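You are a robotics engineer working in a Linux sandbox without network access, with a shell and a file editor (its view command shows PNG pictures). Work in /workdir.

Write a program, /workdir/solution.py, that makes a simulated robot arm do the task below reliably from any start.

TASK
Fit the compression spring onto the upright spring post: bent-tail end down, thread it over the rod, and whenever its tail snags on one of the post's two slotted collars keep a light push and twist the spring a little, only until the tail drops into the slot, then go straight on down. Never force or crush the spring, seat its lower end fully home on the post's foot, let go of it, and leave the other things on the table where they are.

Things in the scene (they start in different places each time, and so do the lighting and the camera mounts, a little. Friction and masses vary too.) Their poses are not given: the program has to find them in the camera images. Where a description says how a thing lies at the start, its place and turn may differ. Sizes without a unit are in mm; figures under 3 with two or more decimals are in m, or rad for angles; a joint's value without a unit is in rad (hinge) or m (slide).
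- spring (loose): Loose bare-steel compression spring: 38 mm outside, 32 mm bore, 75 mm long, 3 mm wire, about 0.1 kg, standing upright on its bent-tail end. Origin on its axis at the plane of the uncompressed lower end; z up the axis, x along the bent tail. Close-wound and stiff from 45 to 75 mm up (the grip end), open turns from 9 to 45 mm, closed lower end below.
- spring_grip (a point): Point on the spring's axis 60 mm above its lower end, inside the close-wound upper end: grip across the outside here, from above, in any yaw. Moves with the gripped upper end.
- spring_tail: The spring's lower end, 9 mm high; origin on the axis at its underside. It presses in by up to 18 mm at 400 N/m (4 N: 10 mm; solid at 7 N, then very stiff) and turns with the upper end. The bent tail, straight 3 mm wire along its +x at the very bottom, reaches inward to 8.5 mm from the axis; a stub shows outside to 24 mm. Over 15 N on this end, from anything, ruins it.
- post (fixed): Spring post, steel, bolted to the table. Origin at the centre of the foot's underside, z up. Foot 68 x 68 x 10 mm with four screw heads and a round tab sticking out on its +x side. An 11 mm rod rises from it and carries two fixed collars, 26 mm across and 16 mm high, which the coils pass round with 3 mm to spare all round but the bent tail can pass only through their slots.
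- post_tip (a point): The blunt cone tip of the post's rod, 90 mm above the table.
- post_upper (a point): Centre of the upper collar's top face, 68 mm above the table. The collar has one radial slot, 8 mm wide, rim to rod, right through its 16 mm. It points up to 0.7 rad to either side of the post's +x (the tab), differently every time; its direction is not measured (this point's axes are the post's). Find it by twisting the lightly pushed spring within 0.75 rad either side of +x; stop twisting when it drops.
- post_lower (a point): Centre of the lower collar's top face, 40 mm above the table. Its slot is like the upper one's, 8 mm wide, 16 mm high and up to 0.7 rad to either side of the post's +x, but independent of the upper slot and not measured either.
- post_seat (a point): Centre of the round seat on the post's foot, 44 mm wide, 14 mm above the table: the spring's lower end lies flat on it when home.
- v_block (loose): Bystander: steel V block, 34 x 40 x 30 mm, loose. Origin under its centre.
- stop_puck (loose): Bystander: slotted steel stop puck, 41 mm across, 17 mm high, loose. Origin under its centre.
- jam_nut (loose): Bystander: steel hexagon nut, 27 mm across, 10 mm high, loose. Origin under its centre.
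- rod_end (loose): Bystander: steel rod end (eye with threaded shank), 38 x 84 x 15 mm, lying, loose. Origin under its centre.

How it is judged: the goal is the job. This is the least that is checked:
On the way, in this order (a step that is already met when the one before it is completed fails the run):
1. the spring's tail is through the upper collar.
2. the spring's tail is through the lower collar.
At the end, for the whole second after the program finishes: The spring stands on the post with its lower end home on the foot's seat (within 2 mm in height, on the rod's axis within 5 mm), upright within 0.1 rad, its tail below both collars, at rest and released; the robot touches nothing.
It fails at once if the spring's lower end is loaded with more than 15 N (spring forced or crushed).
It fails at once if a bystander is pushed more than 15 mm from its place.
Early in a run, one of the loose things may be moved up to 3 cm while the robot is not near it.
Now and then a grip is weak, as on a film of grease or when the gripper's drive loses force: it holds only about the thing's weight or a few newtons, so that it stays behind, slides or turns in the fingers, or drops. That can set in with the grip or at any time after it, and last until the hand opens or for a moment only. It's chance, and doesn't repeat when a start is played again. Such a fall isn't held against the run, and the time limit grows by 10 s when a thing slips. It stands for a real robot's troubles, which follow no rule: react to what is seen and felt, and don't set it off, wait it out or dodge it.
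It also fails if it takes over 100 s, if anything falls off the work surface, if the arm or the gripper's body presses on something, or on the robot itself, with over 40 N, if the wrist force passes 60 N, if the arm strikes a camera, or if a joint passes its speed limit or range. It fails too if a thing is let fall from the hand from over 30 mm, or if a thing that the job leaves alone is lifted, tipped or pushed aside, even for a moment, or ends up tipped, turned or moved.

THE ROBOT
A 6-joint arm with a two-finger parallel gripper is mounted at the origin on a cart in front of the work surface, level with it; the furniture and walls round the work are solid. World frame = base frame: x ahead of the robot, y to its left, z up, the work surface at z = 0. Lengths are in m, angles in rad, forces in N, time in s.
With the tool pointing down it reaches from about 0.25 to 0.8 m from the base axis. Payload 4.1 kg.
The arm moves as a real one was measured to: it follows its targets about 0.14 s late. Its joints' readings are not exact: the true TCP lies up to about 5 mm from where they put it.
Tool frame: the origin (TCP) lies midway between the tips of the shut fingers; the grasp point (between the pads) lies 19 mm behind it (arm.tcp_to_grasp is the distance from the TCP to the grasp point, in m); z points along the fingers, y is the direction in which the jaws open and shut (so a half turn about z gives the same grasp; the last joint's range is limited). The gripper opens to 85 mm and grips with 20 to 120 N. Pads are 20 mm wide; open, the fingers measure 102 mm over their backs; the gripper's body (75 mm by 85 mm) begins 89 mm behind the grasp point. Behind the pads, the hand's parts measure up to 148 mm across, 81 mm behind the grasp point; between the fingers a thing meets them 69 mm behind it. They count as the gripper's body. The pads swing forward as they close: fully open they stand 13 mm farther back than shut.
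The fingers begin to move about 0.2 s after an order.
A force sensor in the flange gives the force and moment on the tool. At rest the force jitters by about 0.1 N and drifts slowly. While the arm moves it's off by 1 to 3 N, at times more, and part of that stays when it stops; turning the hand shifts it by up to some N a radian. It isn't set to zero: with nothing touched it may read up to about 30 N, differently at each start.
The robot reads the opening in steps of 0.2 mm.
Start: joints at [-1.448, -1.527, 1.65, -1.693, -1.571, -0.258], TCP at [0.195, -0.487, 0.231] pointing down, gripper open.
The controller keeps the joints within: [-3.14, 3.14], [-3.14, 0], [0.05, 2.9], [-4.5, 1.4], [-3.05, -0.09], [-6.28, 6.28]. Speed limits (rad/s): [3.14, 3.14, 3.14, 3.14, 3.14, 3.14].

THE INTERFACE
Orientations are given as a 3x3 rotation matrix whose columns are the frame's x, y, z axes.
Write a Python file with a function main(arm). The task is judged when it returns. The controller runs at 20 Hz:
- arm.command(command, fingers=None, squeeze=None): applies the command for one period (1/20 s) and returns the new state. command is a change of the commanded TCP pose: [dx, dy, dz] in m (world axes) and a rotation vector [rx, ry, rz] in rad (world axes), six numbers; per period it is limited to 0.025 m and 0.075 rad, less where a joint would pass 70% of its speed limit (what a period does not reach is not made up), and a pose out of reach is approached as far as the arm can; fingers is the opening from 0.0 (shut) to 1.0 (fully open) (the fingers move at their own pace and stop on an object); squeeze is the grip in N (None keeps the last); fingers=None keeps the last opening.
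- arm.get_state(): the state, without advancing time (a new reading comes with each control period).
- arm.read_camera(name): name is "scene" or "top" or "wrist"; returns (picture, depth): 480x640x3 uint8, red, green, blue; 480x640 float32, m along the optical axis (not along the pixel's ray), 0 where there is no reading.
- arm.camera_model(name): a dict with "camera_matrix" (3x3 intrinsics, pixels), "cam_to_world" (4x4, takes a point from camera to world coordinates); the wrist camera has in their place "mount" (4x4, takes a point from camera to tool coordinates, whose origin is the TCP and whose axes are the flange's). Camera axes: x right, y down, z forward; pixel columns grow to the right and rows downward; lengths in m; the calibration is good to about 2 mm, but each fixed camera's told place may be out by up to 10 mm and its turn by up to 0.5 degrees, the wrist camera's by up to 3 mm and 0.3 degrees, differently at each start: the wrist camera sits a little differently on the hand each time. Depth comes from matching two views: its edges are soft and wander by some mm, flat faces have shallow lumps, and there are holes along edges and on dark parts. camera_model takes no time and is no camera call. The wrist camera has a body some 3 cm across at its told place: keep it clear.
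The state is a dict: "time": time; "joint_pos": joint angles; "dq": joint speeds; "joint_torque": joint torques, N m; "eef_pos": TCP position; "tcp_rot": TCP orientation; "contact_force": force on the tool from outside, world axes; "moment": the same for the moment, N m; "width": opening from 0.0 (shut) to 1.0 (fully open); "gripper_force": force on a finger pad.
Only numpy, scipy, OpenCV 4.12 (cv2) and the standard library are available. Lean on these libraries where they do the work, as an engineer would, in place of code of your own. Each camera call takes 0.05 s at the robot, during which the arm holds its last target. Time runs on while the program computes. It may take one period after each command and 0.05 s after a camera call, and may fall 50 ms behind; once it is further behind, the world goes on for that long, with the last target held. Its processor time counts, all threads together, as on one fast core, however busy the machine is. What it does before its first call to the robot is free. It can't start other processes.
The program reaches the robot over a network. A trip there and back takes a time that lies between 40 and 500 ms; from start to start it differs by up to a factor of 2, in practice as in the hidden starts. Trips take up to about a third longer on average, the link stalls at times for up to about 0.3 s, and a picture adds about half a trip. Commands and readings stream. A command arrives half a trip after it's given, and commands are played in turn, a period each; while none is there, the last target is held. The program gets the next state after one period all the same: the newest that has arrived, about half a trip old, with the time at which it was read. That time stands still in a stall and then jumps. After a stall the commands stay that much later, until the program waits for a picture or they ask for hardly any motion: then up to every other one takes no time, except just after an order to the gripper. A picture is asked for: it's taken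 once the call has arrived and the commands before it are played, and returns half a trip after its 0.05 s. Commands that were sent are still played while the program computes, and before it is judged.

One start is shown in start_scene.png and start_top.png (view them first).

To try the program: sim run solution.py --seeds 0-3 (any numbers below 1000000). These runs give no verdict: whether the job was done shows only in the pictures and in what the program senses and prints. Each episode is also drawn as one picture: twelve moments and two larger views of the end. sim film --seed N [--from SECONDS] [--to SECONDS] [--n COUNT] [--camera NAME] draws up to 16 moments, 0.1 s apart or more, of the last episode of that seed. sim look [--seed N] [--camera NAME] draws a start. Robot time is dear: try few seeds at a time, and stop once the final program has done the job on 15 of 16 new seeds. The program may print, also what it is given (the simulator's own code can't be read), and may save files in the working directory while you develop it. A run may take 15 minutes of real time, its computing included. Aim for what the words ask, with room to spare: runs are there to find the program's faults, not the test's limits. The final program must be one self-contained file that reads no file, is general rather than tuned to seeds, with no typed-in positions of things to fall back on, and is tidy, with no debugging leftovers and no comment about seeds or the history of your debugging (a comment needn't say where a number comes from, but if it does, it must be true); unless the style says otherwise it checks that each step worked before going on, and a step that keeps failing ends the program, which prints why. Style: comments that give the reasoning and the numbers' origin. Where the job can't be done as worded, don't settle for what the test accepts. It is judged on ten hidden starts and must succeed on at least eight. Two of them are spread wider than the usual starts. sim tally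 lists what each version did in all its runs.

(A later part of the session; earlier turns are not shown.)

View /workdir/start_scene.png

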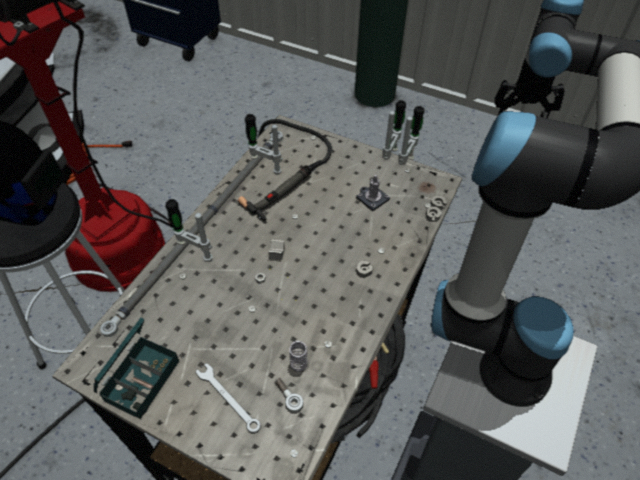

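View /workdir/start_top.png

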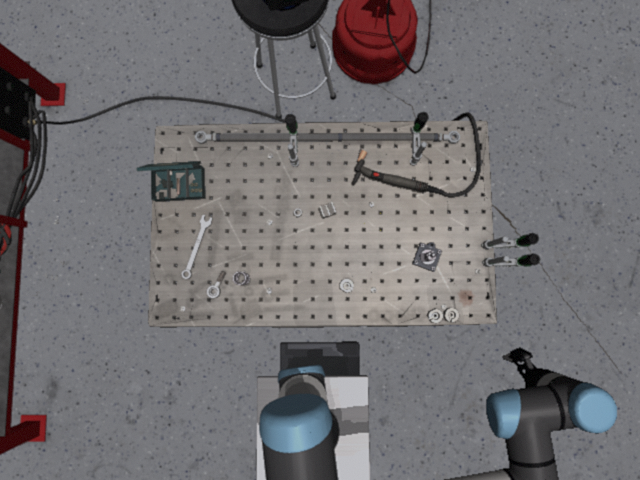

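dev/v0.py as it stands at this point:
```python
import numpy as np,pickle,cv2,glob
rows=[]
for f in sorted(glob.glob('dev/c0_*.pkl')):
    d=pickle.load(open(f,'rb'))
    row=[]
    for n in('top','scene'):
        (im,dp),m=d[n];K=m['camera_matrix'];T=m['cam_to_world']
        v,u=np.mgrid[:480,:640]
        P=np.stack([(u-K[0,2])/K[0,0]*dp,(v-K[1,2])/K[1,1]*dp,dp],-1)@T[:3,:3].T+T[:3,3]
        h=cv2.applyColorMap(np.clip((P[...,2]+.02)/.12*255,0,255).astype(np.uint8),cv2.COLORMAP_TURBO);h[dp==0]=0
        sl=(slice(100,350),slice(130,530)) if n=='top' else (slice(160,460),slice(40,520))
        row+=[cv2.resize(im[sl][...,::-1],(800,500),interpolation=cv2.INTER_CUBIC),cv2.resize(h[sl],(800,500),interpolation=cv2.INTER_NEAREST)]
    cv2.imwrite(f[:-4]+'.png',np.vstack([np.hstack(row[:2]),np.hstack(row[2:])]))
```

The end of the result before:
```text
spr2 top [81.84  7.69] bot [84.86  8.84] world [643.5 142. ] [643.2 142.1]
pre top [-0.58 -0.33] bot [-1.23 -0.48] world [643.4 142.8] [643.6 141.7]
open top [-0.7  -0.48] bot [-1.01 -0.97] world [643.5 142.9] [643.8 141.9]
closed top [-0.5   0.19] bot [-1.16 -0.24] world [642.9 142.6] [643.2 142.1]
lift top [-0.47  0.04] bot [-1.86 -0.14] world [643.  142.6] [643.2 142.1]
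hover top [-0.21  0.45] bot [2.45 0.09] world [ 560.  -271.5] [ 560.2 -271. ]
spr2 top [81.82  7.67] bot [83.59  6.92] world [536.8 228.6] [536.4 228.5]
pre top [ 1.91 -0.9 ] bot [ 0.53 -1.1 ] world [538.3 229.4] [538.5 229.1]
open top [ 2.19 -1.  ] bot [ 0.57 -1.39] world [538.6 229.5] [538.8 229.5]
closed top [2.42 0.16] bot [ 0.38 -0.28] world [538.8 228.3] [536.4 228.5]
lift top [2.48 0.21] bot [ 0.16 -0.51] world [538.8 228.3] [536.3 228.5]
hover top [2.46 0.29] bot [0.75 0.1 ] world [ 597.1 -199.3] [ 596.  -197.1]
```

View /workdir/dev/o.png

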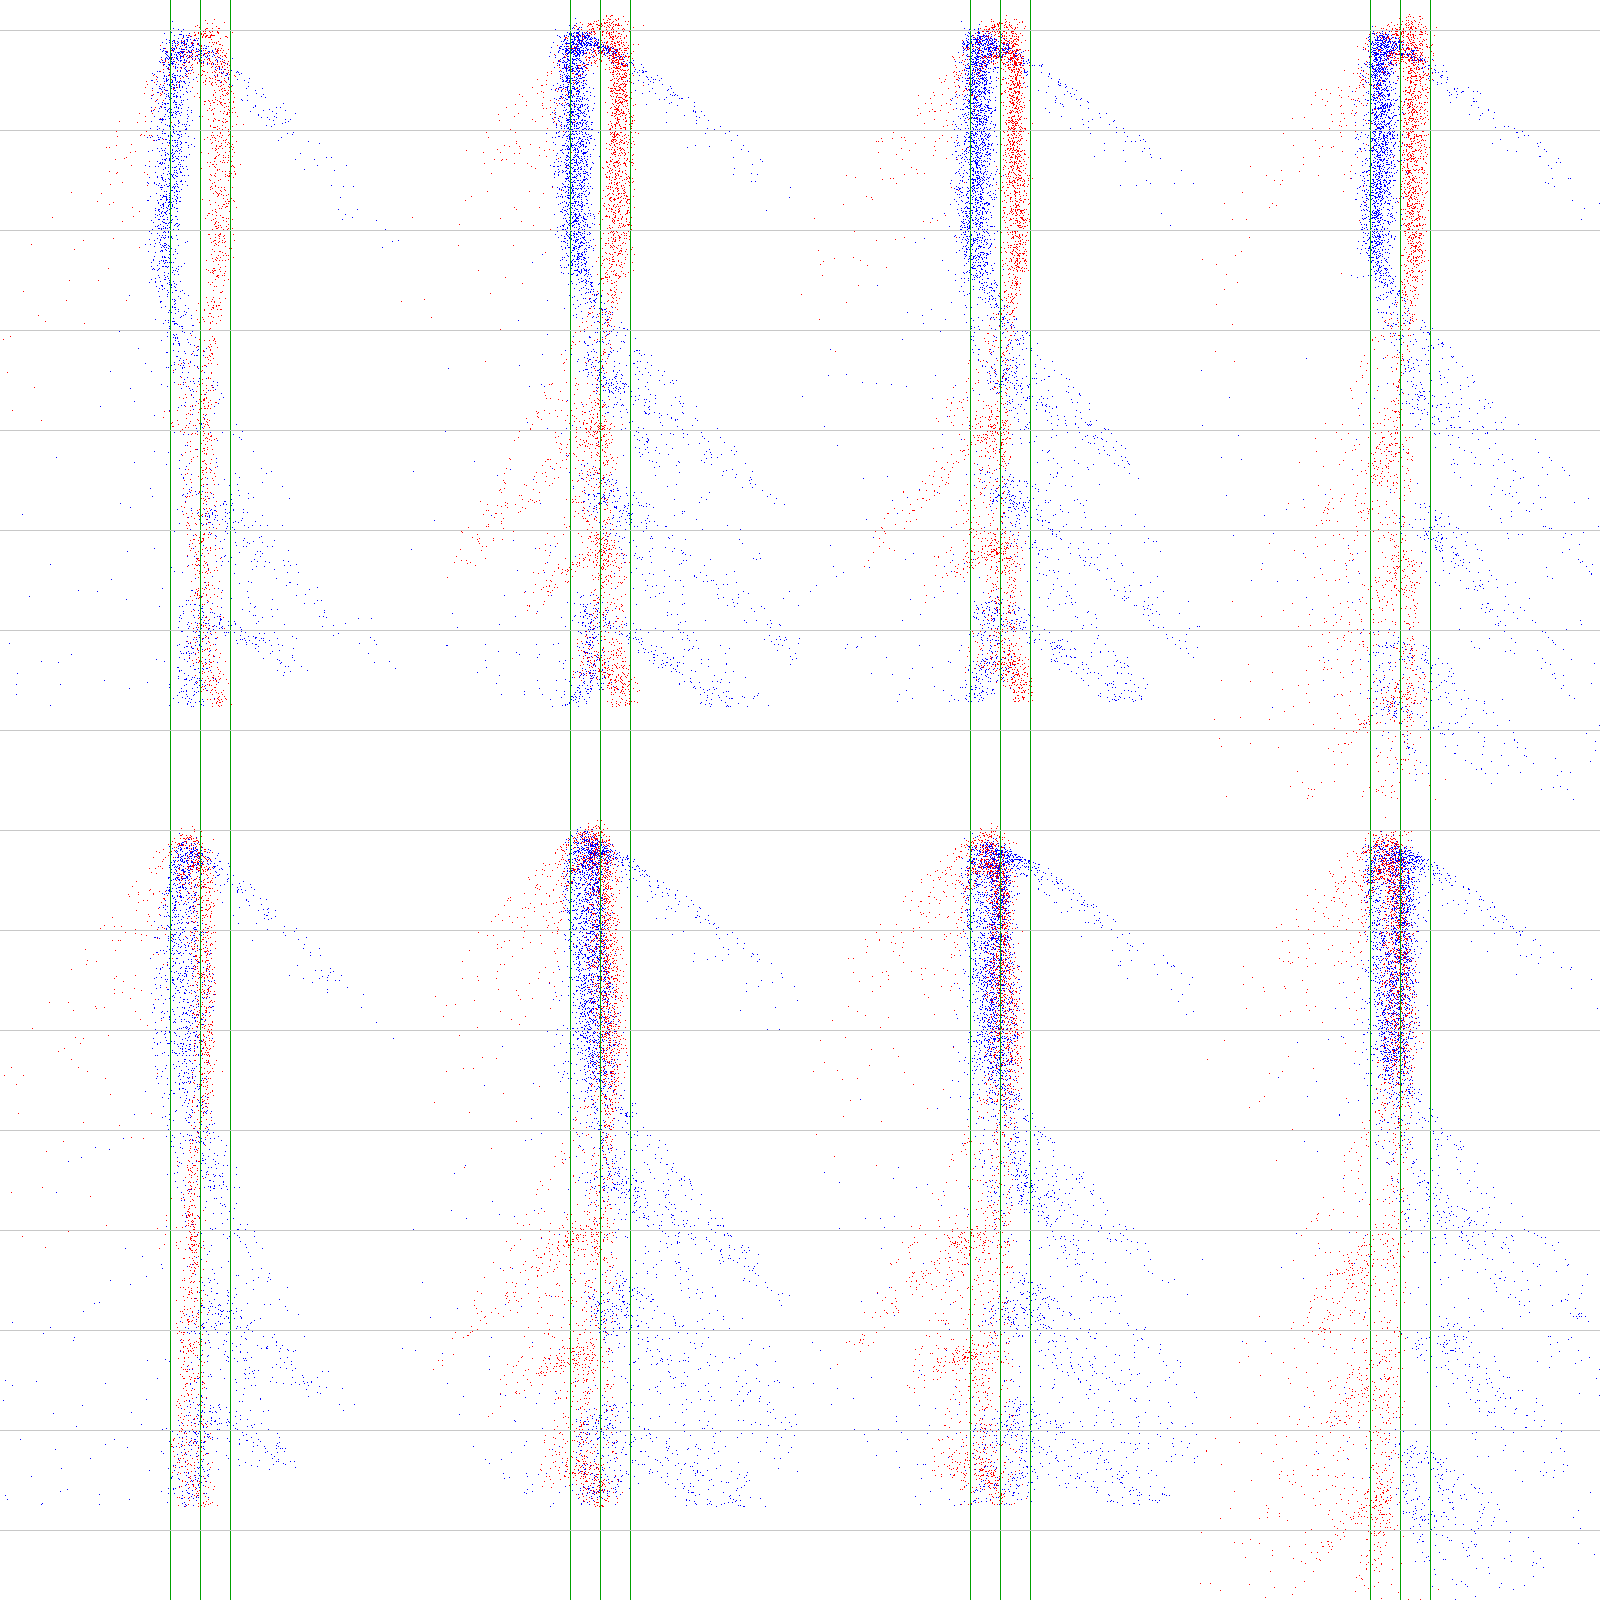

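```bash
cd /workdir; cat > solution.py <<'E'
"""Fit a compression spring onto a post with two slotted collars.

The fixed cameras only say roughly where things stand. Everything exact is measured with the wrist
camera, post and held spring in the same picture, so that the errors of arm and mount cancel.

Poses are 4x4 matrices in the base frame, with heights counted from the table as last seen.
A spring pose has its origin at the uncompressed lower end, z up the axis and x along the tail.
"""
from collections import deque, namedtuple

import cv2
import numpy as np
from scipy import ndimage
from scipy.optimize import least_squares
from scipy.spatial.transform import Rotation

MM = 1e-3
PERIOD = 0.05
UP = np.array([0.0, 0.0, 1.0])

# Spring and post, from the task description.
LENGTH, COIL_R, WIRE_R, GRIP_AT = 75 * MM, 17.5 * MM, 1.5 * MM, 60 * MM
STIFFNESS = 400.0
SAG = 2.5 * MM  # its own weight, about 1 N, presses the lower end in this far
TIP, UPPER, LOWER, SEAT = 90 * MM, 68 * MM, 40 * MM, 14 * MM
COLLAR_R, SLOT_RANGE, TWIST_RANGE = 13 * MM, 0.7, 0.75
# The foot's screw heads, measured in wrist pictures.
SCREWS = 26 * MM * np.array([[1, 1], [1, -1], [-1, 1], [-1, -1]])
SCREW_TOP = 15 * MM

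PUSH = 9 * MM  # 3.6 N: plain to feel, and only half way to solid
# A 3 mm tail in an 8 mm slot has 5 mm / 13 mm = 0.38 rad of play. A shorter twist than that can
# neither skip the slot nor, should the drop go unfelt, drive the tail into its far wall.
TWIST_STEP = 0.28
SQUEEZE = 40.0
LOOK_HEIGHT = 0.115  # fingertips clear the post; a pixel is 0.8 mm on the table
TRAVEL_HEIGHT = 0.2  # above the clamps at the table's edge
HOVER = TIP + 35 * MM  # clears the tip even if the spring has slid down to the fingertips
LEAN = 0.6  # tilt of the hand when it takes a lying spring
ATTEMPTS = 5

Post = namedtuple("Post", "centre yaw slots")
Tube = namedtuple("Tube", "top axis count share")


class Failure(Exception):
    """The job cannot go on."""


class Retry(Exception):
    """The spring is no longer in the hand: find it and take it again."""


# ---------------------------------------------------------------- geometry

def wrap(angle):
    return (angle + np.pi) % (2 * np.pi) - np.pi


def unit(v):
    return v / np.linalg.norm(v)


def heading(angle):
    return np.array([np.cos(angle), np.sin(angle), 0.0])


def bearing(v):
    return np.arctan2(v[1], v[0])


def rotation(vector):
    return Rotation.from_rotvec(vector).as_matrix()


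def frame(origin, z, x_hint):
    pose = np.eye(4)
    x = unit(x_hint - z * (x_hint @ z))
    pose[:3] = np.column_stack([x, np.cross(z, x), z, origin])
    return pose


def upright(xy, height, yaw):
    return frame([xy[0], xy[1], height], UP, heading(yaw))


def hand_down(xy, height, yaw):
    return frame([xy[0], xy[1], height], -UP, heading(yaw))


def shifted(pose, offset):
    pose = pose.copy()
    pose[:3, 3] += offset
    return pose


def inside(pose, points):
    """The points in the pose's own coordinates."""
    return (points - pose[:3, 3]) @ pose[:3, :3]


def gap(a, b):
    """Distance and angle between two poses."""
    return np.linalg.norm(a[:3, 3] - b[:3, 3]), Rotation.from_matrix(a[:3, :3].T @ b[:3, :3]).magnitude()


def polar(centre, angle, along, across, z):
    """Points `along` and `across` the ray that leaves `centre` at `angle`; arguments broadcast."""
    angle, along, across, z = np.broadcast_arrays(angle, along, across, z)
    c, s = np.cos(angle), np.sin(angle)
    return np.stack([centre[0] + c * along - s * across, centre[1] + s * along + c * across, z], -1)


def distance(points, xy):
    return np.linalg.norm(points[..., :2] - xy[:2], axis=-1)


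def mean(values, axis):
    """Mean that skips missing depth readings."""
    ok = np.isfinite(values)
    return np.where(ok, values, 0).sum(axis) / np.maximum(ok.sum(axis), 1)


# ---------------------------------------------------------------- pictures

class View:
    """A colour and depth picture, levelled about `pivot` so that the table in it is the plane z = 0."""

    def __init__(self, picture, depth, intrinsics, camera, pivot):
        self.intrinsics, self.depth, self.valid = intrinsics, depth, depth > 0
        v, u = np.indices(depth.shape, dtype=np.float32)
        fx, fy, cx, cy = (float(intrinsics[i]) for i in ((0, 0), (1, 1), (0, 2), (1, 2)))
        local = np.dstack([(u - cx) / fx * depth, (v - cy) / fy * depth, depth])
        rot, eye = camera[:3, :3], camera[:3, 3]

        flat = local[::5, ::5][self.valid[::5, ::5]] @ rot.T + eye
        flat = flat[(np.abs(flat[:, 2]) < 0.03) & (flat[:, 0] > 0.25)]  # nearer lies the robot's cart
        if len(flat) < 200:
            raise Failure("the camera does not see the table")
        design = np.c_[flat[:, :2] - pivot[:2], np.ones(len(flat))]
        keep = np.abs(flat[:, 2] - np.median(flat[:, 2])) < 0.01
        for _ in range(5):
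            plane = np.linalg.lstsq(design[keep], flat[keep, 2], rcond=None)[0]
            off = flat[:, 2] - design @ plane
            keep = np.abs(off) < 2.5 * off[keep].std()
        level = rotation([-plane[1], plane[0], 0])
        self.table = plane[2]
        self.rot, self.eye = level @ rot, level @ (eye - pivot) + pivot - self.table * UP
        self.grid = cv2.transform(local, np.c_[self.rot, self.eye])
        self.height = np.where(self.valid, self.grid[..., 2], np.nan)
        self.raised = self.grid[self.height > 5 * MM].astype(float)

        red, green, blue = cv2.split(picture.astype(np.float32))
        light = (red + green + blue) / 3 + 5
        self.shade = np.log(light)
        self.blue = (blue - red) / light  # steel is bluer than the table, lit or in shadow

    def project(self, points):
        c = (points - self.eye) @ self.rot @ self.intrinsics.T
        return c[..., 0] / c[..., 2], c[..., 1] / c[..., 2], c[..., 2]

    def sample(self, image, points, order=1):
        u, v, _ = self.project(points)
        return ndimage.map_coordinates(image, [v, u], order=order, mode="nearest")

    def emptiness(self, points, scale):
        """0 where a surface is seen at or before a point, 1 where it lies `scale` or more behind."""
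        seen = self.sample(self.depth, points, order=0)
        return np.where(seen > 0, np.clip((seen - self.project(points)[2]) / scale, 0, 1), np.nan)

    def near(self, xy, radius, low, high):
        points = self.raised[(self.raised[:, 2] > low) & (self.raised[:, 2] < high)]
        return points[distance(points, xy) < radius]


def standing_things(views):
    """Places of slim things 4 to 10 cm high, likeliest post first.

    The fixed cameras blur the spring and post to about 5 and 7 cm. All else on the table is either
    lower than 4 cm or part of something higher than 10 cm.
    """
    points = np.vstack([view.raised for view in views])
    points = points[(points[:, 0] > 0.28) & (distance(points, np.zeros(2)) < 0.85)]
    tall = points[(points[:, 2] > 0.105) & (points[:, 2] < 0.3)]
    points = points[(points[:, 2] > 0.036) & (points[:, 2] < 0.1)]
    edges = np.arange(-0.9, 0.9, 0.005)
    density = ndimage.gaussian_filter(np.histogram2d(points[:, 0], points[:, 1], [edges, edges])[0], 3)
    found = []
    for cell in np.argwhere((density == ndimage.maximum_filter(density, 13)) & (density > 0.2)):
        blob = points[distance(points, edges[cell]) < 0.04]
        xy = blob[:, :2].mean(0)
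        if np.sum(distance(tall, xy) < 0.07) < 10:
            found.append((len(blob), np.percentile(blob[:, 2], 90), xy))
    found.sort(key=lambda f: -f[0])
    found[:2] = sorted(found[:2], key=lambda f: -f[1])
    return [xy for _, _, xy in found[:5]]


def outline_post(view, guess):
    """Centre and yaw of a post seen from above, by the foot's corners and tab; None if it is no post."""
    top = view.near(guess, 0.05, 0.06, 0.095)
    if len(top) < 200:
        return None
    centre = np.median(top[:, :2], axis=0)
    yaws = np.arange(-np.pi, np.pi, 0.02)

    def plate(angles, radii):
        points = polar(centre, yaws[:, None, None] + np.reshape(angles, (-1, 1)), radii * MM, 0, 0.01)
        h = view.sample(view.height, points, order=0)
        return mean(np.where(np.isnan(h), h, (h > 0.005) & (h < 0.02)), (1, 2))

    corners = plate(np.add.outer(np.pi / 4 + np.arange(4) * np.pi / 2, [-0.1, 0, 0.1]), np.arange(30, 50))
    tab = plate([-0.12, 0, 0.12], np.arange(36, 47))
    best = np.argmax(3 * corners + tab)
    return (centre, yaws[best]) if corners[best] > 0.55 and tab[best] > 0.6 else None


def fit_screws(view, centre, yaw, reach):
    """Centre and yaw of the post from its screw heads, bright rings round dark sockets; or None."""
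    step = 0.25 * MM
    half, slack = 22, round(reach / step)
    r = np.hypot(*np.mgrid[-half:half + 1, -half:half + 1]) * step
    template = np.interp(r, np.array([1.6, 3.0, 4.5, 5.9]) * MM, [0, 1, 1, 0.4]).astype(np.float32)
    gx, gy = np.mgrid[-half - slack:half + slack + 1, -half - slack:half + slack + 1] * step
    expected, seen = [], []
    for at in polar(centre, yaw, SCREWS[:, 0], SCREWS[:, 1], 0)[:, :2]:
        patch = view.sample(view.shade, polar(at, 0, gx, gy, SCREW_TOP))
        match = cv2.matchTemplate(patch, template, cv2.TM_CCOEFF_NORMED)
        if match.max() > 0.68:
            expected.append(at - centre)
            seen.append(at - centre + (np.array(np.unravel_index(match.argmax(), match.shape)) - slack) * step)
    if len(seen) < 2:
        return None
    expected, seen = np.array(expected) @ [1, 1j], np.array(seen) @ [1, 1j]
    turn = np.angle(np.vdot(expected - expected.mean(), seen - seen.mean()))
    shifts = seen - expected * np.exp(1j * turn)
    if np.abs(shifts - shifts.mean()).max() > 0.8 * MM:
        return None
    return centre + [shifts.mean().real, shifts.mean().imag], yaw + turn


def slot_direction(sightings, yaw, collar):
    """Angle from the post's +x at which the (view, post centre) sightings look into a collar's rim."""
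    angles = np.arange(-1.2, 1.2, 0.02)
    radii, heights = np.array([[10.5], [11.5], [12.5]]) * MM, collar - np.arange(1, 10, 2) * MM
    empty = np.max([mean(view.emptiness(polar(centre, yaw + angles[:, None, None], radii, 0, heights), 4 * MM), (1, 2))
                    for view, centre in sightings], axis=0)
    best = ndimage.gaussian_filter1d(empty ** 2, 12, mode="constant").argmax()  # the slot spans 0.7 rad
    return float(np.clip(angles[best], -SLOT_RANGE, SLOT_RANGE))


def find_tail(view, centre, ruled_out):
    """Direction of the tail, seen down the standing spring's bore as a blue, slightly raised spoke."""
    angles = np.arange(-np.pi, np.pi, 0.02)
    radii = np.arange(9.5, 14.1, 0.75)[:, None] * MM
    score = np.zeros(len(angles))
    # Each cue is divided by the contrast that a tail gives in it.
    for image, order in ((view.blue / 0.05, 1), (np.clip(view.height, -MM, 4 * MM) / (2 * MM), 0)):
        spoke, left, right = (
            mean(view.sample(image, polar(centre, angles[:, None, None], radii, np.array(across) * MM, WIRE_R), order), (1, 2))
            for across in ((-0.8, 0, 0.8), (2.6, 3.3, 4), (-2.6, -3.3, -4)))
        score += spoke - 0.5 * np.maximum(left, right) - 0.25 * (left + right)
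    if ruled_out is not None:
        score[np.abs(wrap(angles - ruled_out)) < 1.0] = -np.inf
    return angles[score.argmax()]


def find_stub(view, spring):
    """Turn of the stub from the pose's x and how far the lower end is pressed in; None if unseen."""
    angles, squashes = np.arange(-1.2, 1.2, 0.02), np.arange(-5, 19) * MM

    def solid(across):
        points = polar((0, 0), angles[:, None, None, None], np.array([[21], [22], [23]]) * MM,
                       np.array(across) * MM, WIRE_R + squashes[:, None, None])
        empty = view.emptiness(points @ spring[:3, :3].T + spring[:3, 3], 12 * MM)
        return 1 - np.nan_to_num(empty, nan=0.5).mean((2, 3))  # holes in the depth line the edges

    score = solid((-0.7, 0, 0.7)) - np.maximum(solid((3, 4)), solid((-3, -4)))
    if score.max() < 0.5:
        return None
    i, j = np.nonzero(score > 0.85 * score.max())
    return np.median(angles[i]), np.median(squashes[j])


def fit_tube(points, eye, top, axis):
    """Fit the coil's wall to depth points, starting from a guess of its top's centre and its axis."""
    points = points[::max(1, len(points) // 700)]
    sight = (eye - points) / np.linalg.norm(eye - points, axis=1, keepdims=True)

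    def misfit(top, axis):
        along = (points - top) @ axis
        radial = points - top - along[:, None] * axis
        r = np.linalg.norm(radial, axis=1) + 1e-9
        # Depth lies 1.1 mm before the wire's centre on the close turns and sinks in between the open ones.
        proud = np.interp(along, [-35 * MM, -25 * MM], [-0.3 * MM, 1.1 * MM])
        return r - COIL_R - proud * np.tanh(np.einsum("ij,ij->i", radial, sight) / r / 0.05), along

    def nudged(p):
        return top + across @ p[:2] * MM, unit(axis + across @ p[2:] * MM / LENGTH)

    for scale in (4 * MM, 1.2 * MM):
        across = frame(top, axis, np.array([0.6, 0.7, 0.4]))[:3, :2]
        top, axis = nudged(least_squares(lambda p: misfit(*nudged(p))[0] / scale, np.zeros(4),
                                         loss="cauchy", max_nfev=20, ftol=1e-4).x)
        wall, along = misfit(top, axis)
        on_wall = np.abs(wall) < 2.5 * MM
        if on_wall.sum() < 50:
            return Tube(top, axis, 0, 0.0)
        top = top + axis * np.percentile(along[on_wall], 96)
    return Tube(top, axis, on_wall.mean(), on_wall.sum() / np.sum(wall < 12 * MM))


def best_tube(points, eye, guesses):
    """The best fit from the (top, axis) guesses, or None if the points are no spring."""
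    if len(points) < 300:
        return None
    best = None
    for top, axis in guesses:
        tube = fit_tube(points, eye, top, axis)
        if best is None or tube.count > best.count:
            best = tube
        if best.count > 0.8:
            break
    return best if best.count > 0.4 and best.share > 0.7 else None


def spring_pose(tube, x_hint):
    return frame(tube.top - LENGTH * tube.axis, tube.axis, x_hint)


def without_post(points, post):
    r = distance(points, post.centre)
    return points[((r > COLLAR_R + 1.5 * MM) | (points[:, 2] > TIP + 3 * MM))
                  & ((r > 0.055) | (points[:, 2] > SCREW_TOP + 3 * MM))]


def loose_spring(view, post):
    """Place and height of the spring anywhere in the view but on the post, or None.

    Lying it is 38 mm high, which tells it from the 30 mm V block; its colour tells it from the torch.
    """
    high = view.height > 0.0325
    steel = cv2.blur(view.blue, (3, 3)) > np.median(view.blue[np.abs(view.height) < 3 * MM]) + 0.035
    mask = high & steel & (view.height < 0.085) & (distance(view.grid, post.centre) > 0.022)
    labels, count = ndimage.label(cv2.dilate(mask.astype(np.uint8), np.ones((13, 13), np.uint8)))
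    tall = view.raised[(view.raised[:, 2] > 0.1) & (view.raised[:, 2] < view.eye[2] - 0.2)]
    best = None
    for label in range(1, count + 1):
        blob = view.grid[mask & (labels == label)].astype(float)
        xy, height = blob[:, :2].mean(0), np.percentile(blob[:, 2], 90)
        if (len(blob) > 60 and height > 0.035 and distance(blob, xy).max() < 0.06
                and np.sum(distance(tall, xy) < 0.06) < 20 and (best is None or len(blob) > best[0])):
            best = len(blob), xy, height
    return best and best[1:]


def lying_spring(view, guess, post):
    """Pose of a spring lying near `guess` (x up, the tail being unseen), or None."""
    points = without_post(view.near(guess, 0.065, 0.022, 0.06), post)
    crest = points[points[:, 2] > 0.033]
    if len(crest) < 100:
        return None
    middle = np.r_[crest[:, :2].mean(0), COIL_R + WIRE_R]
    axis = np.r_[np.linalg.svd(crest[:, :2] - middle[:2], full_matrices=False)[2][0], 0]
    along = (crest - middle) @ axis
    middle += axis * np.percentile(along, [1, 99]).mean()
    # The close-wound end is the one with an unbroken crest.
    closed = [np.sum(np.abs((crest - middle) @ axis * end - 0.018) < 0.01) for end in (1, -1)]
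    axis *= np.sign(closed[0] - closed[1] + 0.5)
    return frame(middle - axis * LENGTH / 2, axis, UP)


def hand_hits(tool, points):
    """Whether points lie in the hand's way: fingers opened to 60 mm, linkage, body, each with a margin."""
    x, y, z = inside(tool, points).T / MM
    x, y = np.abs(x), np.abs(y)
    fingers = (z < 3) & (x < 15) & (y < 46)
    linkage = (z < -35) & (x < 24) & (y < 70)
    body = (z < -80) & (x < 45) & (y < 80)
    return np.sum(fingers | linkage | body) > 15


# ---------------------------------------------------------------- robot

class Robot:
    """Motion, fingers, force and wrist pictures. `pose` is the commanded tool pose."""

    def __init__(self, arm):
        self.arm, self.state, self.table = arm, arm.get_state(), 0.0
        model = arm.camera_model("wrist")
        self.intrinsics, self.mount = model["camera_matrix"], np.array(model["mount"])
        self.forces = deque([self.state["contact_force"]], maxlen=4)
        self.pose = self.measured()

    def measured(self):
        pose = np.eye(4)
        pose[:3, :3], pose[:3, 3] = self.state["tcp_rot"], self.state["eef_pos"] - self.table * UP
        return pose

    def step(self, pose=None, **gripper):
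        """One control period; returns whether it brought a new reading."""
        pose = self.pose if pose is None else pose
        turn = Rotation.from_matrix(pose[:3, :3] @ self.pose[:3, :3].T).as_rotvec()
        before = self.state["time"]
        self.state = self.arm.command(np.r_[pose[:3, 3] - self.pose[:3, 3], turn], **gripper)
        self.pose = pose
        fresh = self.state["time"] > before
        if fresh:
            self.forces.append(self.state["contact_force"])
        return fresh

    def path(self, goal):
        """The way to `goal` as a function on 0..1, with its length and its angle."""
        start = self.pose
        spin = wrap(bearing(goal[:3, 1]) - bearing(start[:3, 1]))
        if abs(spin) > 1 and abs(self.state["joint_pos"][5] - spin) > 4.2:  # keep the last joint off its stops
            spin -= 2 * np.pi * np.sign(spin)
        tilt = Rotation.from_matrix(rotation(-spin * UP) @ goal[:3, :3] @ start[:3, :3].T).as_rotvec()
        shift = goal[:3, 3] - start[:3, 3]

        def at(part):
            pose = shifted(start, part * shift)
            pose[:3, :3] = rotation(part * spin * UP) @ rotation(part * tilt) @ start[:3, :3]
            return pose

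        return at, np.linalg.norm(shift), np.hypot(spin, np.linalg.norm(tilt))

    def move(self, goal, speed=0.3, stop=lambda: False):
        """Ease to `goal` at no more than `speed`, 1.2 rad/s and 1 m/s^2, inside the controller's limits."""
        at, length, angle = self.path(goal)
        duration = max(1.5 * length / speed, 1.5 * angle / 1.2, np.sqrt(6 * length), np.sqrt(1.5 * angle))
        count = int(duration / PERIOD) + 1
        for part in np.arange(1, count + 1) / count:
            self.step(at(part * part * (3 - 2 * part)))
            if stop():
                return

    def creep(self, goal, stop):
        """Feel toward `goal` at 20 mm/s and 0.25 rad/s until `stop()`.

        The target never leads the newest reading by more than 6 mm or 0.09 rad, which bounds the
        overshoot however late the readings come.
        """
        at, length, angle = self.path(goal)
        rate = PERIOD / max(length / 0.02, angle / 0.25, PERIOD)
        part = 0.0
        for _ in range(int(4 / rate) + 40):
            lead, twist = gap(self.pose, self.measured())
            if lead < 6 * MM and twist < 0.09:
                part = min(1.0, part + rate)
            self.step(at(part))
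            if part == 1.0 or stop():
                return

    def settle(self):
        for _ in range(50):
            if self.step() and np.abs(self.state["dq"]).max() < 0.01:
                lead, twist = gap(self.pose, self.measured())
                if lead < 0.3 * MM and twist < 0.003:
                    return
        if gap(self.pose, self.measured())[0] > 5 * MM:
            raise Failure("the arm does not reach its target")
        self.pose = self.measured()

    def force(self):
        """Mean of the last four readings: 0.7 N of noise in motion comes down to about half."""
        return np.mean(self.forces, axis=0)

    def resting_force(self):
        self.forces.clear()
        while len(self.forces) < self.forces.maxlen:
            self.step()
        return self.force()

    def width(self):
        return self.state["width"] * 85 * MM

    def holding(self):
        return 28 * MM < self.width() < 44 * MM

    def open(self, width=85 * MM):
        self.step(fingers=width / (85 * MM))
        for _ in range(60):
            if self.step() and abs(self.width() - width) < 3 * MM:
                return
        raise Failure("the gripper does not open")

    def close(self):
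        self.step(fingers=0.0, squeeze=SQUEEZE)
        widths = deque(maxlen=5)
        for _ in range(60):
            if self.step():
                widths.append(self.width())
                if len(widths) == widths.maxlen and max(widths) < 44 * MM and np.ptp(widths) < 0.3 * MM:
                    break

    def look(self):
        self.settle()
        picture, depth = self.arm.read_camera("wrist")
        tool = shifted(self.measured(), self.table * UP)
        view = View(picture, depth, self.intrinsics, tool @ self.mount, tool[:3, 3])
        self.pose = shifted(self.pose, (self.table - view.table) * UP)
        self.table = view.table
        return view

    def look_down_on(self, xy, height=LOOK_HEIGHT, yaw=None):
        """A picture with the camera, not the fingers, straight above `xy`."""
        goal = hand_down(xy, height, bearing(self.pose[:3, 0]) if yaw is None else yaw)
        self.move(shifted(goal, -goal[:3, :2] @ self.mount[:2, 3]))
        return self.look()

    def rise_to(self, height):
        self.move(shifted(self.pose, max(0.0, height - self.pose[2, 3]) * UP), speed=0.2)

    def fixed_view(self, name):
        model = self.arm.camera_model(name)
        camera = np.array(model["cam_to_world"])
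        aim = camera[:3, 3] - camera[:3, 2] * camera[2, 3] / camera[2, 2]  # where its axis meets the table
        return View(*self.arm.read_camera(name), model["camera_matrix"], camera, aim)


# ---------------------------------------------------------------- the job

class Job:
    def __init__(self, arm):
        self.robot = Robot(arm)
        self.grip_depth = GRIP_AT - arm.tcp_to_grasp  # from the TCP to the spring's lower end
        self.post = None
        self.home = None  # where the spring stood: a place known to be clear
        self.grip = None  # the spring's pose in the tool frame
        self.tail = None  # the tail's direction when last known
        self.wrong_tail = None
        self.hanging = 0.0  # vertical force reading with the spring hanging free

    def say(self, text):
        print(f"{self.robot.state['time']:5.1f} s  {text}")

    def run(self):
        self.survey()
        take = lambda: self.take_standing(self.home)
        for _ in range(ATTEMPTS):
            try:
                take()
                self.thread()
            except Retry as reason:
                self.say(reason)
            take = self.find_spring()
            if take is None:
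                return
        raise Failure(f"the spring is not home after {ATTEMPTS} attempts")

    # ---- finding things

    def survey(self):
        robot = self.robot
        places = standing_things([robot.fixed_view("top"), robot.fixed_view("scene")])
        for place in places:
            robot.rise_to(TRAVEL_HEIGHT)
            robot.move(hand_down(place - [robot.mount[0, 3], 0], TRAVEL_HEIGHT, 0.0))
            view = robot.look_down_on(place)
            outline = outline_post(view, place)
            if outline:
                self.measure_post(view, *outline)
                break
        else:
            raise Failure("no post found")
        others = [place for place in places if distance(place, self.post.centre) > 0.05]
        if not others:
            raise Failure("no spring found")
        self.home = others[0]

    def measure_post(self, above, centre, yaw):
        """Place the post, note where its slots seem to be and calibrate the camera's place on the hand."""
        robot = self.robot
        centre, yaw = fit_screws(above, centre, yaw, 5 * MM) or (centre, yaw)
        upper = slot_direction([(above, centre)], yaw, UPPER)
        # Seen with the hand turned two ways, the post seems to move by the mount's error, turned along.
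        sightings, design = [], []
        for turn in (-0.8, 0.8, 0.3, -0.3):
            robot.move(hand_down(centre, LOOK_HEIGHT, yaw + turn))
            view = robot.look()
            seen = fit_screws(view, centre, yaw, 8 * MM)
            if seen:
                sightings.append((view, seen[0]))
                design.append(np.c_[np.eye(2), robot.pose[:2, :2]])
            if len(sightings) == 2:
                break
        else:
            raise Failure("the post's screws cannot be made out")
        solution = np.linalg.solve(np.vstack(design), np.concatenate([seen for _, seen in sightings]))
        robot.mount[:2, 3] -= solution[2:]
        self.post = Post(solution[:2], yaw, {UPPER: upper, LOWER: slot_direction(sightings, yaw, LOWER)})
        self.say(f"post at {np.round(self.post.centre, 4)}, yaw {yaw:.2f}; "
                 f"slots seem to be at {upper:.2f} and {self.post.slots[LOWER]:.2f}")

    def find_spring(self):
        """Back off and look. Returns the way to take the spring again, or None if it is home."""
        robot, post = self.robot, self.post
        robot.open()
        robot.move(shifted(robot.pose, -0.04 * robot.pose[:3, 2]), speed=0.15)
        robot.rise_to(0.15)  # above a spring caught on the upper collar
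        if distance(robot.pose[:3, 3], post.centre) < 0.08:
            robot.move(hand_down(post.centre, robot.pose[2, 3], self.tail))
            spring = self.spring_on_post()
            if spring is not None:
                sag, off, tilt = SEAT - spring[2, 3], distance(spring[:3, 3], post.centre), np.arccos(spring[2, 2])
                if sag > 0 and off < 5 * MM and tilt < 0.1:
                    self.say(f"spring is home and released: {off / MM:.1f} mm off the axis, tilted {tilt:.2f} rad, "
                             f"top {(spring[2, 3] + LENGTH - SEAT) / MM:.1f} mm above the seat")
                    return None
                return lambda: self.take_from_post(spring)
        lost_at = robot.pose[:2, 3].copy()
        for aside in (0.0, 0.25, -0.25):
            robot.move(hand_down(lost_at + [0, aside], 0.28, 0.0))
            found = loose_spring(robot.look(), post)
            if found:
                place, height = found
                return lambda: self.take_standing(place if height > 0.06 else self.stand_up(place))
        raise Failure("the spring is nowhere to be seen")

    def spring_on_post(self):
        """Pose of the released spring on the post, or None."""
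        view = self.robot.look()
        points = without_post(view.near(self.post.centre, 0.075, 0, self.robot.pose[2, 3]), self.post)
        if len(points) < 300 or np.percentile(points[:, 2], 90) < 0.06:
            return None
        rim = points[points[:, 2] > np.percentile(points[:, 2], 98) - 0.02].mean(0) + 0.006 * UP
        guesses = [(rim, unit(rim - np.r_[self.post.centre, rim[2] - lever])) for lever in (0.06, 0.04, 1.0)]
        tube = best_tube(points, view.eye, guesses)
        if tube is None:
            return None
        spring = spring_pose(tube, heading(self.tail))
        stub = find_stub(view, spring) if spring[2, 3] > SEAT else None
        if stub:
            spring[:3, :3] = spring[:3, :3] @ rotation(stub[0] * UP)
        return spring if distance(spring[:3, 3], self.post.centre) < 0.02 else None

    # ---- taking the spring

    def grasp(self, spring, tool):
        """Come in along the fingers and close them."""
        robot = self.robot
        robot.move(tool, speed=0.1)
        robot.settle()
        robot.close()
        self.grip = np.linalg.inv(robot.pose) @ spring
        if not robot.holding():
            raise Retry("the fingers missed the spring")

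    def tool_for(self, spring):
        """The hand on the close-wound end with its camera over the tail, where it sees the stub."""
        return frame(spring[:3, 3] + self.grip_depth * spring[:3, 2], -spring[:3, 2], spring[:3, 0])

    def standing_at(self, view, guess):
        points = without_post(view.near(guess, 0.075, 0.04, 0.085), self.post)
        if len(points) >= 300:
            top = np.r_[np.median(points[:, :2], axis=0), LENGTH - SAG]
            fit = least_squares(lambda xy: (distance(points, xy) - COIL_R) / (2 * MM), top[:2], loss="cauchy", x_scale=MM)
            if np.mean(np.abs(fit.fun) < 2) > 0.75 and np.percentile(points[:, 2], 95) > 0.062:
                return fit.x
        raise Retry("the spring does not stand where it was expected")

    def take_standing(self, place):
        robot = self.robot
        view = robot.look_down_on(place)
        place = self.standing_at(view, place)
        if distance(view.eye, place) > 10 * MM:  # from further aside the coils may hide the tail
            view = robot.look_down_on(place)
            place = self.standing_at(view, place)
        self.home, self.tail = place, find_tail(view, place, self.wrong_tail)
        self.wrong_tail = None
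        self.say(f"spring at {np.round(place, 4)}, tail toward {self.tail:.2f}")

        # Centre once more from the angle that the camera was calibrated for.
        robot.move(hand_down(place, 0.095, self.tail))
        view = robot.look()
        tube = best_tube(view.near(place, 0.04, 0.01, 0.085), view.eye, [(np.r_[place, LENGTH - SAG], UP)])
        if tube is None:
            raise Retry("the spring is not under the hand")
        spring = upright(tube.top - (LENGTH - GRIP_AT) * tube.axis, tube.top[2] - LENGTH, self.tail)
        self.grasp(spring, self.tool_for(spring))

        robot.move(self.tool_at(shifted(spring, 0.03 * UP)), speed=0.1)
        slipped, squash = self.watch(fresh=True)
        if slipped or squash is None:
            self.wrong_tail = None if slipped else self.tail
            self.let_go(upright(place, -SAG, bearing(self.held()[:3, 0])))
            raise Retry("the spring slipped on lifting" if slipped else "the tail is not where it seemed")
        self.carry()

    def carry(self):
        """Cross low, so that a drop does little harm, and rise well before the post."""
        robot, post = self.robot, self.post
        self.tail = post.yaw + post.slots[UPPER]
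        start = self.held()
        way = np.linalg.norm(post.centre - start[:2, 3])
        lost = lambda: not robot.holding()
        robot.move(self.tool_at(shifted(start, (0.065 - start[2, 3]) * UP)), speed=0.15, stop=lost)
        short = post.centre + (start[:2, 3] - post.centre) * min(1.0, 0.07 / way)
        for goal in (upright(short, HOVER, self.tail), upright(post.centre, HOVER, self.tail)):
            if not lost():
                robot.move(self.tool_at(goal), speed=0.22, stop=lost)
        self.watch()
        self.hanging = robot.resting_force()[2]

    def take_from_post(self, spring):
        """Take the spring as it leans on a collar, then lift it just clear and straighten it."""
        robot = self.robot
        self.say(f"taking the spring again on the post, leaning {np.arccos(spring[2, 2]):.2f} rad")
        tool = self.tool_for(spring)
        robot.move(shifted(tool, 0.045 * spring[:3, 2]))
        self.grasp(spring, tool)
        self.watch(fresh=True)
        spring = self.held()
        tail_height = (spring @ [COLLAR_R, 0, SAG, 1])[2]
        robot.move(self.tool_at(upright(self.post.centre, tail_height + 3 * MM, bearing(spring[:3, 0]))), speed=0.02)
        self.watch()
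        self.hanging = robot.resting_force()[2]

    def stand_up(self, place):
        """Stand a fallen spring on its tail end at its first place, and return that place.

        It is taken with the hand leaning over the close-wound end and set down with the hand leaning
        the rest of the right angle. Where there is no room for that it is first laid somewhere better.
        """
        robot = self.robot
        side = np.cross(UP, unit(np.r_[self.home, 0]))  # the wrist is freest leaning sideways
        side *= np.sign(side[:2] @ (self.home - self.post.centre) + 1e-9)
        for _ in range(2):
            spring, clutter = self.lying_at(place)
            axis = spring[:3, 2]
            # 13 mm keeps the corners of a leaning pad 7 mm off the table.
            at = np.r_[(spring[:3, 3] + (GRIP_AT - 5 * MM) * axis)[:2], 13 * MM]
            leaning = frame(at, -np.cos(LEAN) * UP - np.sin(LEAN) * axis, axis)
            wrist = distance(at - 0.27 * leaning[:3, 2], np.zeros(2))
            room = 0.3 < wrist < 0.75 and not hand_hits(leaning, clutter)
            options = [leaning] if room else [frame(at + s * axis, -UP, axis) for s in (0, 0.012, -0.015, -0.03)]
            tool = next((tool for tool in options if not hand_hits(tool, clutter)), None)
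            if tool is None:
                break
            self.say("standing the fallen spring up" if room else "moving the fallen spring into the open")
            robot.open(60 * MM)
            robot.move(shifted(tool, (LOOK_HEIGHT - at[2]) / tool[2, 2] * tool[:3, 2]))
            self.grasp(spring, tool)
            robot.rise_to(0.17)
            if room:
                goal = frame(np.r_[self.home, -SAG], UP, side)
            else:
                goal = frame(np.r_[self.home, COIL_R + WIRE_R] - side * LENGTH / 2, side, UP)
            above = self.tool_at(goal)
            robot.move(shifted(above, (0.17 - above[2, 3]) * UP), stop=lambda: not robot.holding())
            robot.move(shifted(above, 0.03 * UP), speed=0.15, stop=lambda: not robot.holding())
            self.watch()
            self.let_go(goal)
            robot.move(shifted(robot.pose, -0.06 * robot.pose[:3, 2]), speed=0.15)
            robot.rise_to(0.15)
            robot.move(hand_down(self.home, 0.15, bearing(robot.pose[:3, 1]) + np.pi / 2))
            place = self.home
            if room:
                return place
        raise Failure("the fallen spring lies where the hand cannot take it")

    def lying_at(self, place):
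        """Pose of the fallen spring once it has stopped rolling, and the points of all else round it."""
        before = None
        for _ in range(6):
            view = self.robot.look_down_on(place)
            spring = lying_spring(view, place, self.post)
            if spring is None:
                raise Retry("the spring has rolled on")
            place = (spring[:3, 3] + spring[:3, 2] * LENGTH / 2)[:2]
            if before is not None and gap(before, spring)[0] < 3 * MM:
                points = view.near(place, 0.25, 8 * MM, self.robot.pose[2, 3])
                x, y, z = inside(spring, points).T
                other = points[(np.abs(y) > 25 * MM) | (np.abs(z - LENGTH / 2) > 48 * MM) | (x > 28 * MM)]
                return spring, other
            before = spring
        raise Failure("the fallen spring does not come to rest")

    # ---- the spring in the hand

    def held(self):
        return self.robot.pose @ self.grip

    def tool_at(self, spring):
        return spring @ np.linalg.inv(self.grip)

    def let_go(self, spring):
        self.robot.move(self.tool_at(spring), speed=0.04)
        self.robot.settle()
        self.robot.open()

    def watch(self, fresh=False):
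        """Measure the spring in the hand. Returns whether it slipped and the squash seen, if any."""
        robot = self.robot
        if not robot.holding():
            raise Retry("the spring fell from the hand")
        view = robot.look()
        expected = self.held()
        local = inside(robot.pose, view.raised)
        between_fingers = (np.abs(local[:, 1]) < 16.5 * MM) & (local[:, 2] > -0.075)
        close_by = np.linalg.norm(local, axis=1) < 0.085
        points = without_post(view.raised[between_fingers & close_by], self.post)
        # Between flat pads it can only slide, or swing about the line through them.
        pinch = expected[:3, 3] + GRIP_AT * expected[:3, 2]
        axes = [rotation(swing * robot.pose[:3, 1]) @ expected[:3, 2] for swing in (0, 0.3, -0.3, 0.7, -0.7)]
        tube = best_tube(points, view.eye, [(pinch + (LENGTH - GRIP_AT) * axis, axis) for axis in axes])
        if tube is None or not robot.holding():
            if robot.holding() and expected[2, 3] > LOWER:
                raise Failure("the spring in the hand cannot be made out")
            raise Retry("the spring is no longer in the hand")

        # Changes within the fit's scatter (0.01 rad of tilt, 0.03 rad of turn) are not taken over.
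        seen = tube.top - (LENGTH - GRIP_AT) * tube.axis
        tilted = np.linalg.norm(tube.axis - expected[:3, 2]) > 0.03
        axis = tube.axis if tilted else expected[:3, 2]
        spring = frame(seen - GRIP_AT * axis, axis, expected[:3, 0])
        stub = find_stub(view, spring)
        turned = stub is not None and abs(stub[0]) > 0.12
        if turned or (stub and fresh):
            spring[:3, :3] = spring[:3, :3] @ rotation(stub[0] * UP)
        self.grip = np.linalg.inv(robot.pose) @ spring
        self.tail = bearing(spring[:3, 0])
        slipped = np.linalg.norm(seen - pinch) > (4 if fresh else 2) * MM or (not fresh and (tilted or turned))
        if slipped:
            self.say("the spring has moved in the fingers")
        return slipped, stub and stub[1]

    # ---- threading

    def push(self):
        return self.robot.force()[2] - self.hanging

    def search_plan(self, collar):
        """Tail angles to twist to: through the slot as seen, to either side of it, then the whole range."""
        seen = self.post.slots[collar]
        way = np.copysign(1, seen - wrap(self.tail - self.post.yaw))
        angles = [seen + 0.25 * way, seen - 0.25 * way, -way, way, -way]
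        return list(np.clip(angles, -TWIST_RANGE, TWIST_RANGE))

    def descend(self, height):
        """Go straight down, stopping for a push that is more than light or for a rub at the side."""
        robot = self.robot
        goal = self.tool_at(upright(self.post.centre, height, self.tail))
        if self.held()[2, 3] > TIP + 8 * MM:
            robot.move(shifted(goal, (TIP + 6 * MM - height) * UP), speed=0.08, stop=lambda: not robot.holding())
        else:
            robot.move(shifted(goal, (self.held()[2, 3] - height) * UP), speed=0.02)
        sideways = robot.resting_force()[:2]
        robot.creep(goal, lambda: self.push() > 3.2 or np.linalg.norm(robot.force()[:2] - sideways) > 5
                    or not robot.holding())

    def twist(self, angle):
        """Keep the push and turn toward `angle`, but only until the push fades: the tail has dropped."""
        step = np.clip(wrap(self.post.yaw + angle - self.tail), -TWIST_STEP, TWIST_STEP)
        half = self.push() / 2
        goal = upright(self.post.centre, self.held()[2, 3], self.tail + step)
        self.robot.creep(self.tool_at(goal), lambda: self.push() < half)

    def thread(self):
        """Work the tail down through both collars to the seat, then let go."""
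        robot, post = self.robot, self.post
        plans, slips, jams, squash = {}, 0, 0, 0.0
        for _ in range(45):
            base = self.held()[2, 3]
            tail_height = base + squash
            floor = next((h for h in (UPPER, LOWER) if tail_height > h - PUSH / 2), SEAT)
            resting = tail_height < floor + PUSH / 2
            if floor == SEAT and resting and base < SEAT - MM:
                self.let_go(upright(post.centre, SEAT - SAG, self.tail))  # unloaded, so that it does not jump
                return
            if resting and slips >= 2:
                self.let_go(upright(post.centre, floor - SAG, self.tail))
                raise Retry("the grip is too weak to keep a push")
            if squash < PUSH * 0.6:
                self.descend(floor - PUSH if floor > SEAT else SEAT - 2 * SAG)
            elif resting:
                plan = plans.setdefault(floor, self.search_plan(floor))
                while plan and abs(wrap(post.yaw + plan[0] - self.tail)) < 0.04:
                    plan.pop(0)
                if not plan:
                    raise Failure(f"no slot found in the collar at {floor / MM:.0f} mm")
                self.twist(plan[0])
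            else:
                # Caught on the rod's tip or binding in a slot: unload, and turn a little either way.
                jams += 1
                if jams > 4:
                    raise Failure(f"the spring keeps jamming at {tail_height / MM:.0f} mm")
                robot.move(self.tool_at(upright(post.centre, tail_height + 2 * MM, self.tail)), speed=0.02)
                robot.move(self.tool_at(upright(post.centre, tail_height + 2 * MM, self.tail + 0.04 * jams * (-1) ** jams)))

            slipped, seen = self.watch()
            slips += slipped
            robot.resting_force()
            felt = self.push() / STIFFNESS
            # The camera is a second witness, except close above the seat, where the stub blurs into it.
            squash = felt if seen is None or floor == SEAT else (felt + seen) / 2
            self.say(f"tail at {(self.held()[2, 3] + squash) / MM:.0f} mm, "
                     f"turned {wrap(self.tail - post.yaw):.2f} rad, push {self.push():.1f} N")
        raise Failure("the tail does not get down to the seat")


def main(arm):
    job = Job(arm)
    try:
        job.run()
    except Failure as reason:
        job.say(f"giving up: {reason}")
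E
cat > dev/hook.py <<'E'

# ======== development wrapper: logging and fault injection
import pickle, traceback, os, time as _time
_main = main
LOG = {'steps': [], 'views': []}
class Proxy:
    def __init__(s, arm): s.arm = arm; s.tcp_to_grasp = arm.tcp_to_grasp; s.job = None; s.force_fingers = []; s.last = 1.0
    def get_state(s): return s.arm.get_state()
    def camera_model(s, n): return s.arm.camera_model(n)
    def read_camera(s, n):
        r = s.arm.read_camera(n); R = s.job.robot
        LOG['views'].append(dict(n=n, im=r[0], dp=r[1], s=R.state, mount=R.mount.copy(), m=s.arm.camera_model(n), grip=s.job.grip, post=s.job.post and tuple(s.job.post))); return r
    def command(s, c, fingers=None, squeeze=None):
        if fingers is not None: s.last = fingers; s.force_fingers = []
        inject(s)
        if s.force_fingers:
            fingers = s.force_fingers.pop(0)
            if fingers is None: fingers = s.last
        st = s.arm.command(c, fingers=fingers, squeeze=squeeze); LOG['steps'].append((s.job.robot.pose.copy(), st)); return st
def inject(p): pass
_fs = find_stub
def find_stub(v, s):
    r = _fs(v, s); LOG['stub'] = r; return r
_bt = best_tube
def best_tube(*a):
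    r = _bt(*a); LOG['tube'] = r; return r
_say = Job.say
def say(self, text):
    t = LOG.get('tube'); st = LOG.get('stub'); ex = ''
    if str(text).startswith(('tail at', 'the spring has')) and t:
        ex = ' | tilt %s n %.2f %.2f stub %s grip %s gf %.2f' % (t.axis[:2].round(3), t.count, t.share, st and np.round([st[0], st[1]*1e3], 2), (self.grip[:3, 3]*1e3).round(1), self.robot.state['gripper_force'])
    _say(self, str(text) + ex)
Job.say = say
def main(arm):
    p = Proxy(arm); job = p.job = Job(p)
    try: job.run()
    except Failure as r: job.say(f'giving up: {r}')
    except Exception: print(traceback.format_exc())
    key = '%d' % (LOG['views'][0]['m']['cam_to_world'][0, 3] * 1e5)
    print('log', key, 'mount corr', ((job.robot.mount - arm.camera_model('wrist')['mount'])[:2, 3] * 1e3).round(1))
    pickle.dump(LOG, open('/workdir/dev/log_%s.pkl' % key, 'wb'))
E
cat > dev/go.sh <<'E'
#!/bin/bash
# go.sh seeds [injection file]
cd /workdir; cat solution.py dev/hook.py $2 > dev/t.py; sim run dev/t.py --seeds $1
E
chmod +x dev/go.sh
cat > dev/v10.py <<'E'
import sys,glob,pickle;sys.path.insert(0,'.')
from solution import *
for f in glob.glob('dev/c0_*.pkl'):
    d=pickle.load(open(f,'rb'));V=[]
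    for n in('top','scene'):
        m=d[n][1];c=m['cam_to_world'];V.append(View(*d[n][0],m['camera_matrix'],c,c[:3,3]-c[:3,2]*c[2,3]/c[2,2]))
    print(f,standing_things(V))
E
python3 dev/v10.py && dev/go.sh 0,3,4
```

```text
dev/c0_4396.pkl [array([ 0.55254101, -0.27137931]), array([0.63350364, 0.1555932 ])]
dev/c0_175.pkl [array([ 0.59422208, -0.18771581]), array([0.52020993, 0.22641122])]
dev/c0_910.pkl [array([ 0.61295985, -0.11814649]), array([0.48977012, 0.03409312])]
seed 0: ran (50.87 s, 0.07 s of it while the program computed)
  peaks (forces smoothed over 0.04 s; joint_speed as a share of its limit): {'wrist_N': 2.81, 'joint_speed': 0.4}
  printed:
      8.2 s  post at [ 0.5602 -0.2711], yaw -0.39; slots seem to be at 0.30 and -0.70
     11.7 s  spring at [0.6436 0.1419], tail toward -1.32
     25.8 s  tail at 60 mm, turned 0.30 rad, push 0.4 N | tilt [ 0.006 -0.   ] n 0.89 0.91 stub [0.06 1.  ] grip [-0.3  0.2 41.2] gf 18.25
     28.5 s  tail at 40 mm, turned 0.30 rad, push 3.1 N | tilt [-0.011 -0.009] n 0.89 0.90 stub [0.08 8.  ] grip [-0.4  0.4 40.7] gf 18.71
     30.1 s  the spring has moved in the fingers | tilt [-0.037  0.008] n 0.90 0.93 stub [0.06 6.  ] grip [ 1.7  0.  39.6] gf 18.26
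     30.6 s  tail at 39 mm, turned 0.02 rad, push 2.7 N | tilt [-0.037  0.008] n 0.90 0.93 stub [0.06 6.  ] grip [ 1.7  0.  39.6] gf 18.25
     32.2 s  the spring has moved in the fingers | tilt [-0.035  0.023] n 0.88 0.90 stub [0.04 4.5 ] grip [ 4.2  0.1 38.7] gf 18.25
     32.6 s  tail at 39 mm, turned -0.26 rad, push 2.4 N | tilt [-0.035  0.023] n 0.88 0.90 stub [0.04 4.5 ] grip [ 4.2  0.1 38.7] gf 18.25
     34.0 s  the grip is too weak to keep a push
     35.9 s  taking the spring again on the post, leaning 0.22 rad
     41.8 s  the spring has moved in the fingers | tilt [-0.03   0.008] n 0.90 0.92 stub [ 0. 10.] grip [ 2.  -0.2 40.9] gf 43.10
     42.3 s  tail at 41 mm, turned -0.19 rad, push 3.8 N | tilt [-0.03   0.008] n 0.90 0.92 stub [ 0. 10.] grip [ 2.  -0.2 40.9] gf 43.10
     44.2 s  tail at 33 mm, turned -0.47 rad, push 1.0 N | tilt [0.005 0.002] n 0.90 0.93 stub [-0.04  2.5 ] grip [ 1.8 -0.2 41.3] gf 42.91
     46.3 s  tail at 16 mm, turned -0.47 rad, push 2.7 N | tilt [0.002 0.014] n 0.94 0.96 stub None grip [ 1.9 -0.2 40.6] gf 43.05
     49.2 s  spring is home and released: 1.7 mm off the axis, tilted 0.04 rad, top 71.2 mm above the seat
    log 39144 mount corr [ 1.3 -0.5]
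seed 3: ran (36.92 s, 0.05 s of it while the program computed)
  peaks (forces smoothed over 0.04 s; joint_speed as a share of its limit): {'wrist_N': 2.94, 'joint_speed': 0.38}
  printed:
      7.9 s  post at [ 0.5203 -0.1884], yaw 0.06; slots seem to be at -0.44 and -0.02
     10.5 s  spring at [0.5749 0.0441], tail toward 2.70
     26.1 s  tail at 59 mm, turned -0.44 rad, push -0.3 N | tilt [ 0.011 -0.014] n 0.88 0.91 stub None grip [ 0.   0.3 40.6] gf 42.90
     28.5 s  tail at 40 mm, turned -0.44 rad, push 3.1 N | tilt [0.001 0.001] n 0.89 0.91 stub [-0.02 10.  ] grip [ 0.2  0.2 40.8] gf 43.14
     30.3 s  tail at 32 mm, turned -0.20 rad, push 0.4 N | tilt [ 0.009 -0.005] n 0.92 0.94 stub None grip [ 0.   0.2 40.9] gf 42.90
     32.4 s  tail at 12 mm, turned -0.20 rad, push 1.3 N | tilt [-0.001 -0.002] n 0.94 0.95 stub None grip [ 0.1  0.3 40.6] gf 43.05
     35.3 s  spring is home and released: 1.0 mm off the axis, tilted 0.03 rad, top 71.0 mm above the seat
    log 39083 mount corr [-0.2  0.2]
seed 4: ran (33.55 s, 0.06 s of it while the program computed)
  peaks (forces smoothed over 0.04 s; joint_speed as a share of its limit): {'wrist_N': 2.54, 'joint_speed': 0.4}
  printed:
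      7.7 s  post at [ 0.5435 -0.2785], yaw -0.34; slots seem to be at -0.50 and -0.04
     10.9 s  spring at [0.5139 0.0657], tail toward 0.86
     22.7 s  tail at 60 mm, turned -0.50 rad, push 0.5 N | tilt [ 0.004 -0.005] n 0.87 0.90 stub None grip [ 0.4  0.2 40.9] gf 29.84
     25.1 s  tail at 40 mm, turned -0.50 rad, push 3.8 N | tilt [0.002 0.008] n 0.90 0.92 stub [-0.06  7.  ] grip [ 0.4  0.2 40.4] gf 29.84
     26.9 s  tail at 30 mm, turned -0.24 rad, push 0.0 N | tilt [-0.023  0.013] n 0.89 0.91 stub [ 0. -2.] grip [ 0.3  0.1 40.5] gf 29.59
     28.5 s  the spring has moved in the fingers | tilt [-0.03   0.023] n 0.94 0.96 stub None grip [ 2.8  0.3 40.1] gf 29.77
     28.9 s  tail at 16 mm, turned -0.24 rad, push 2.7 N | tilt [-0.03   0.023] n 0.94 0.96 stub None grip [ 2.8  0.3 40.1] gf 29.77
     32.0 s  spring is home and released: 3.4 mm off the axis, tilted 0.04 rad, top 71.0 mm above the seat
    log 38928 mount corr [-0.5  0.2]
seed 0 drawn, picture: /workdir/pics/film_10_0.png
seed 3 drawn, picture: /workdir/pics/film_10_3.png
seed 4 drawn, picture: /workdir/pics/film_10_4.png
3 run
```

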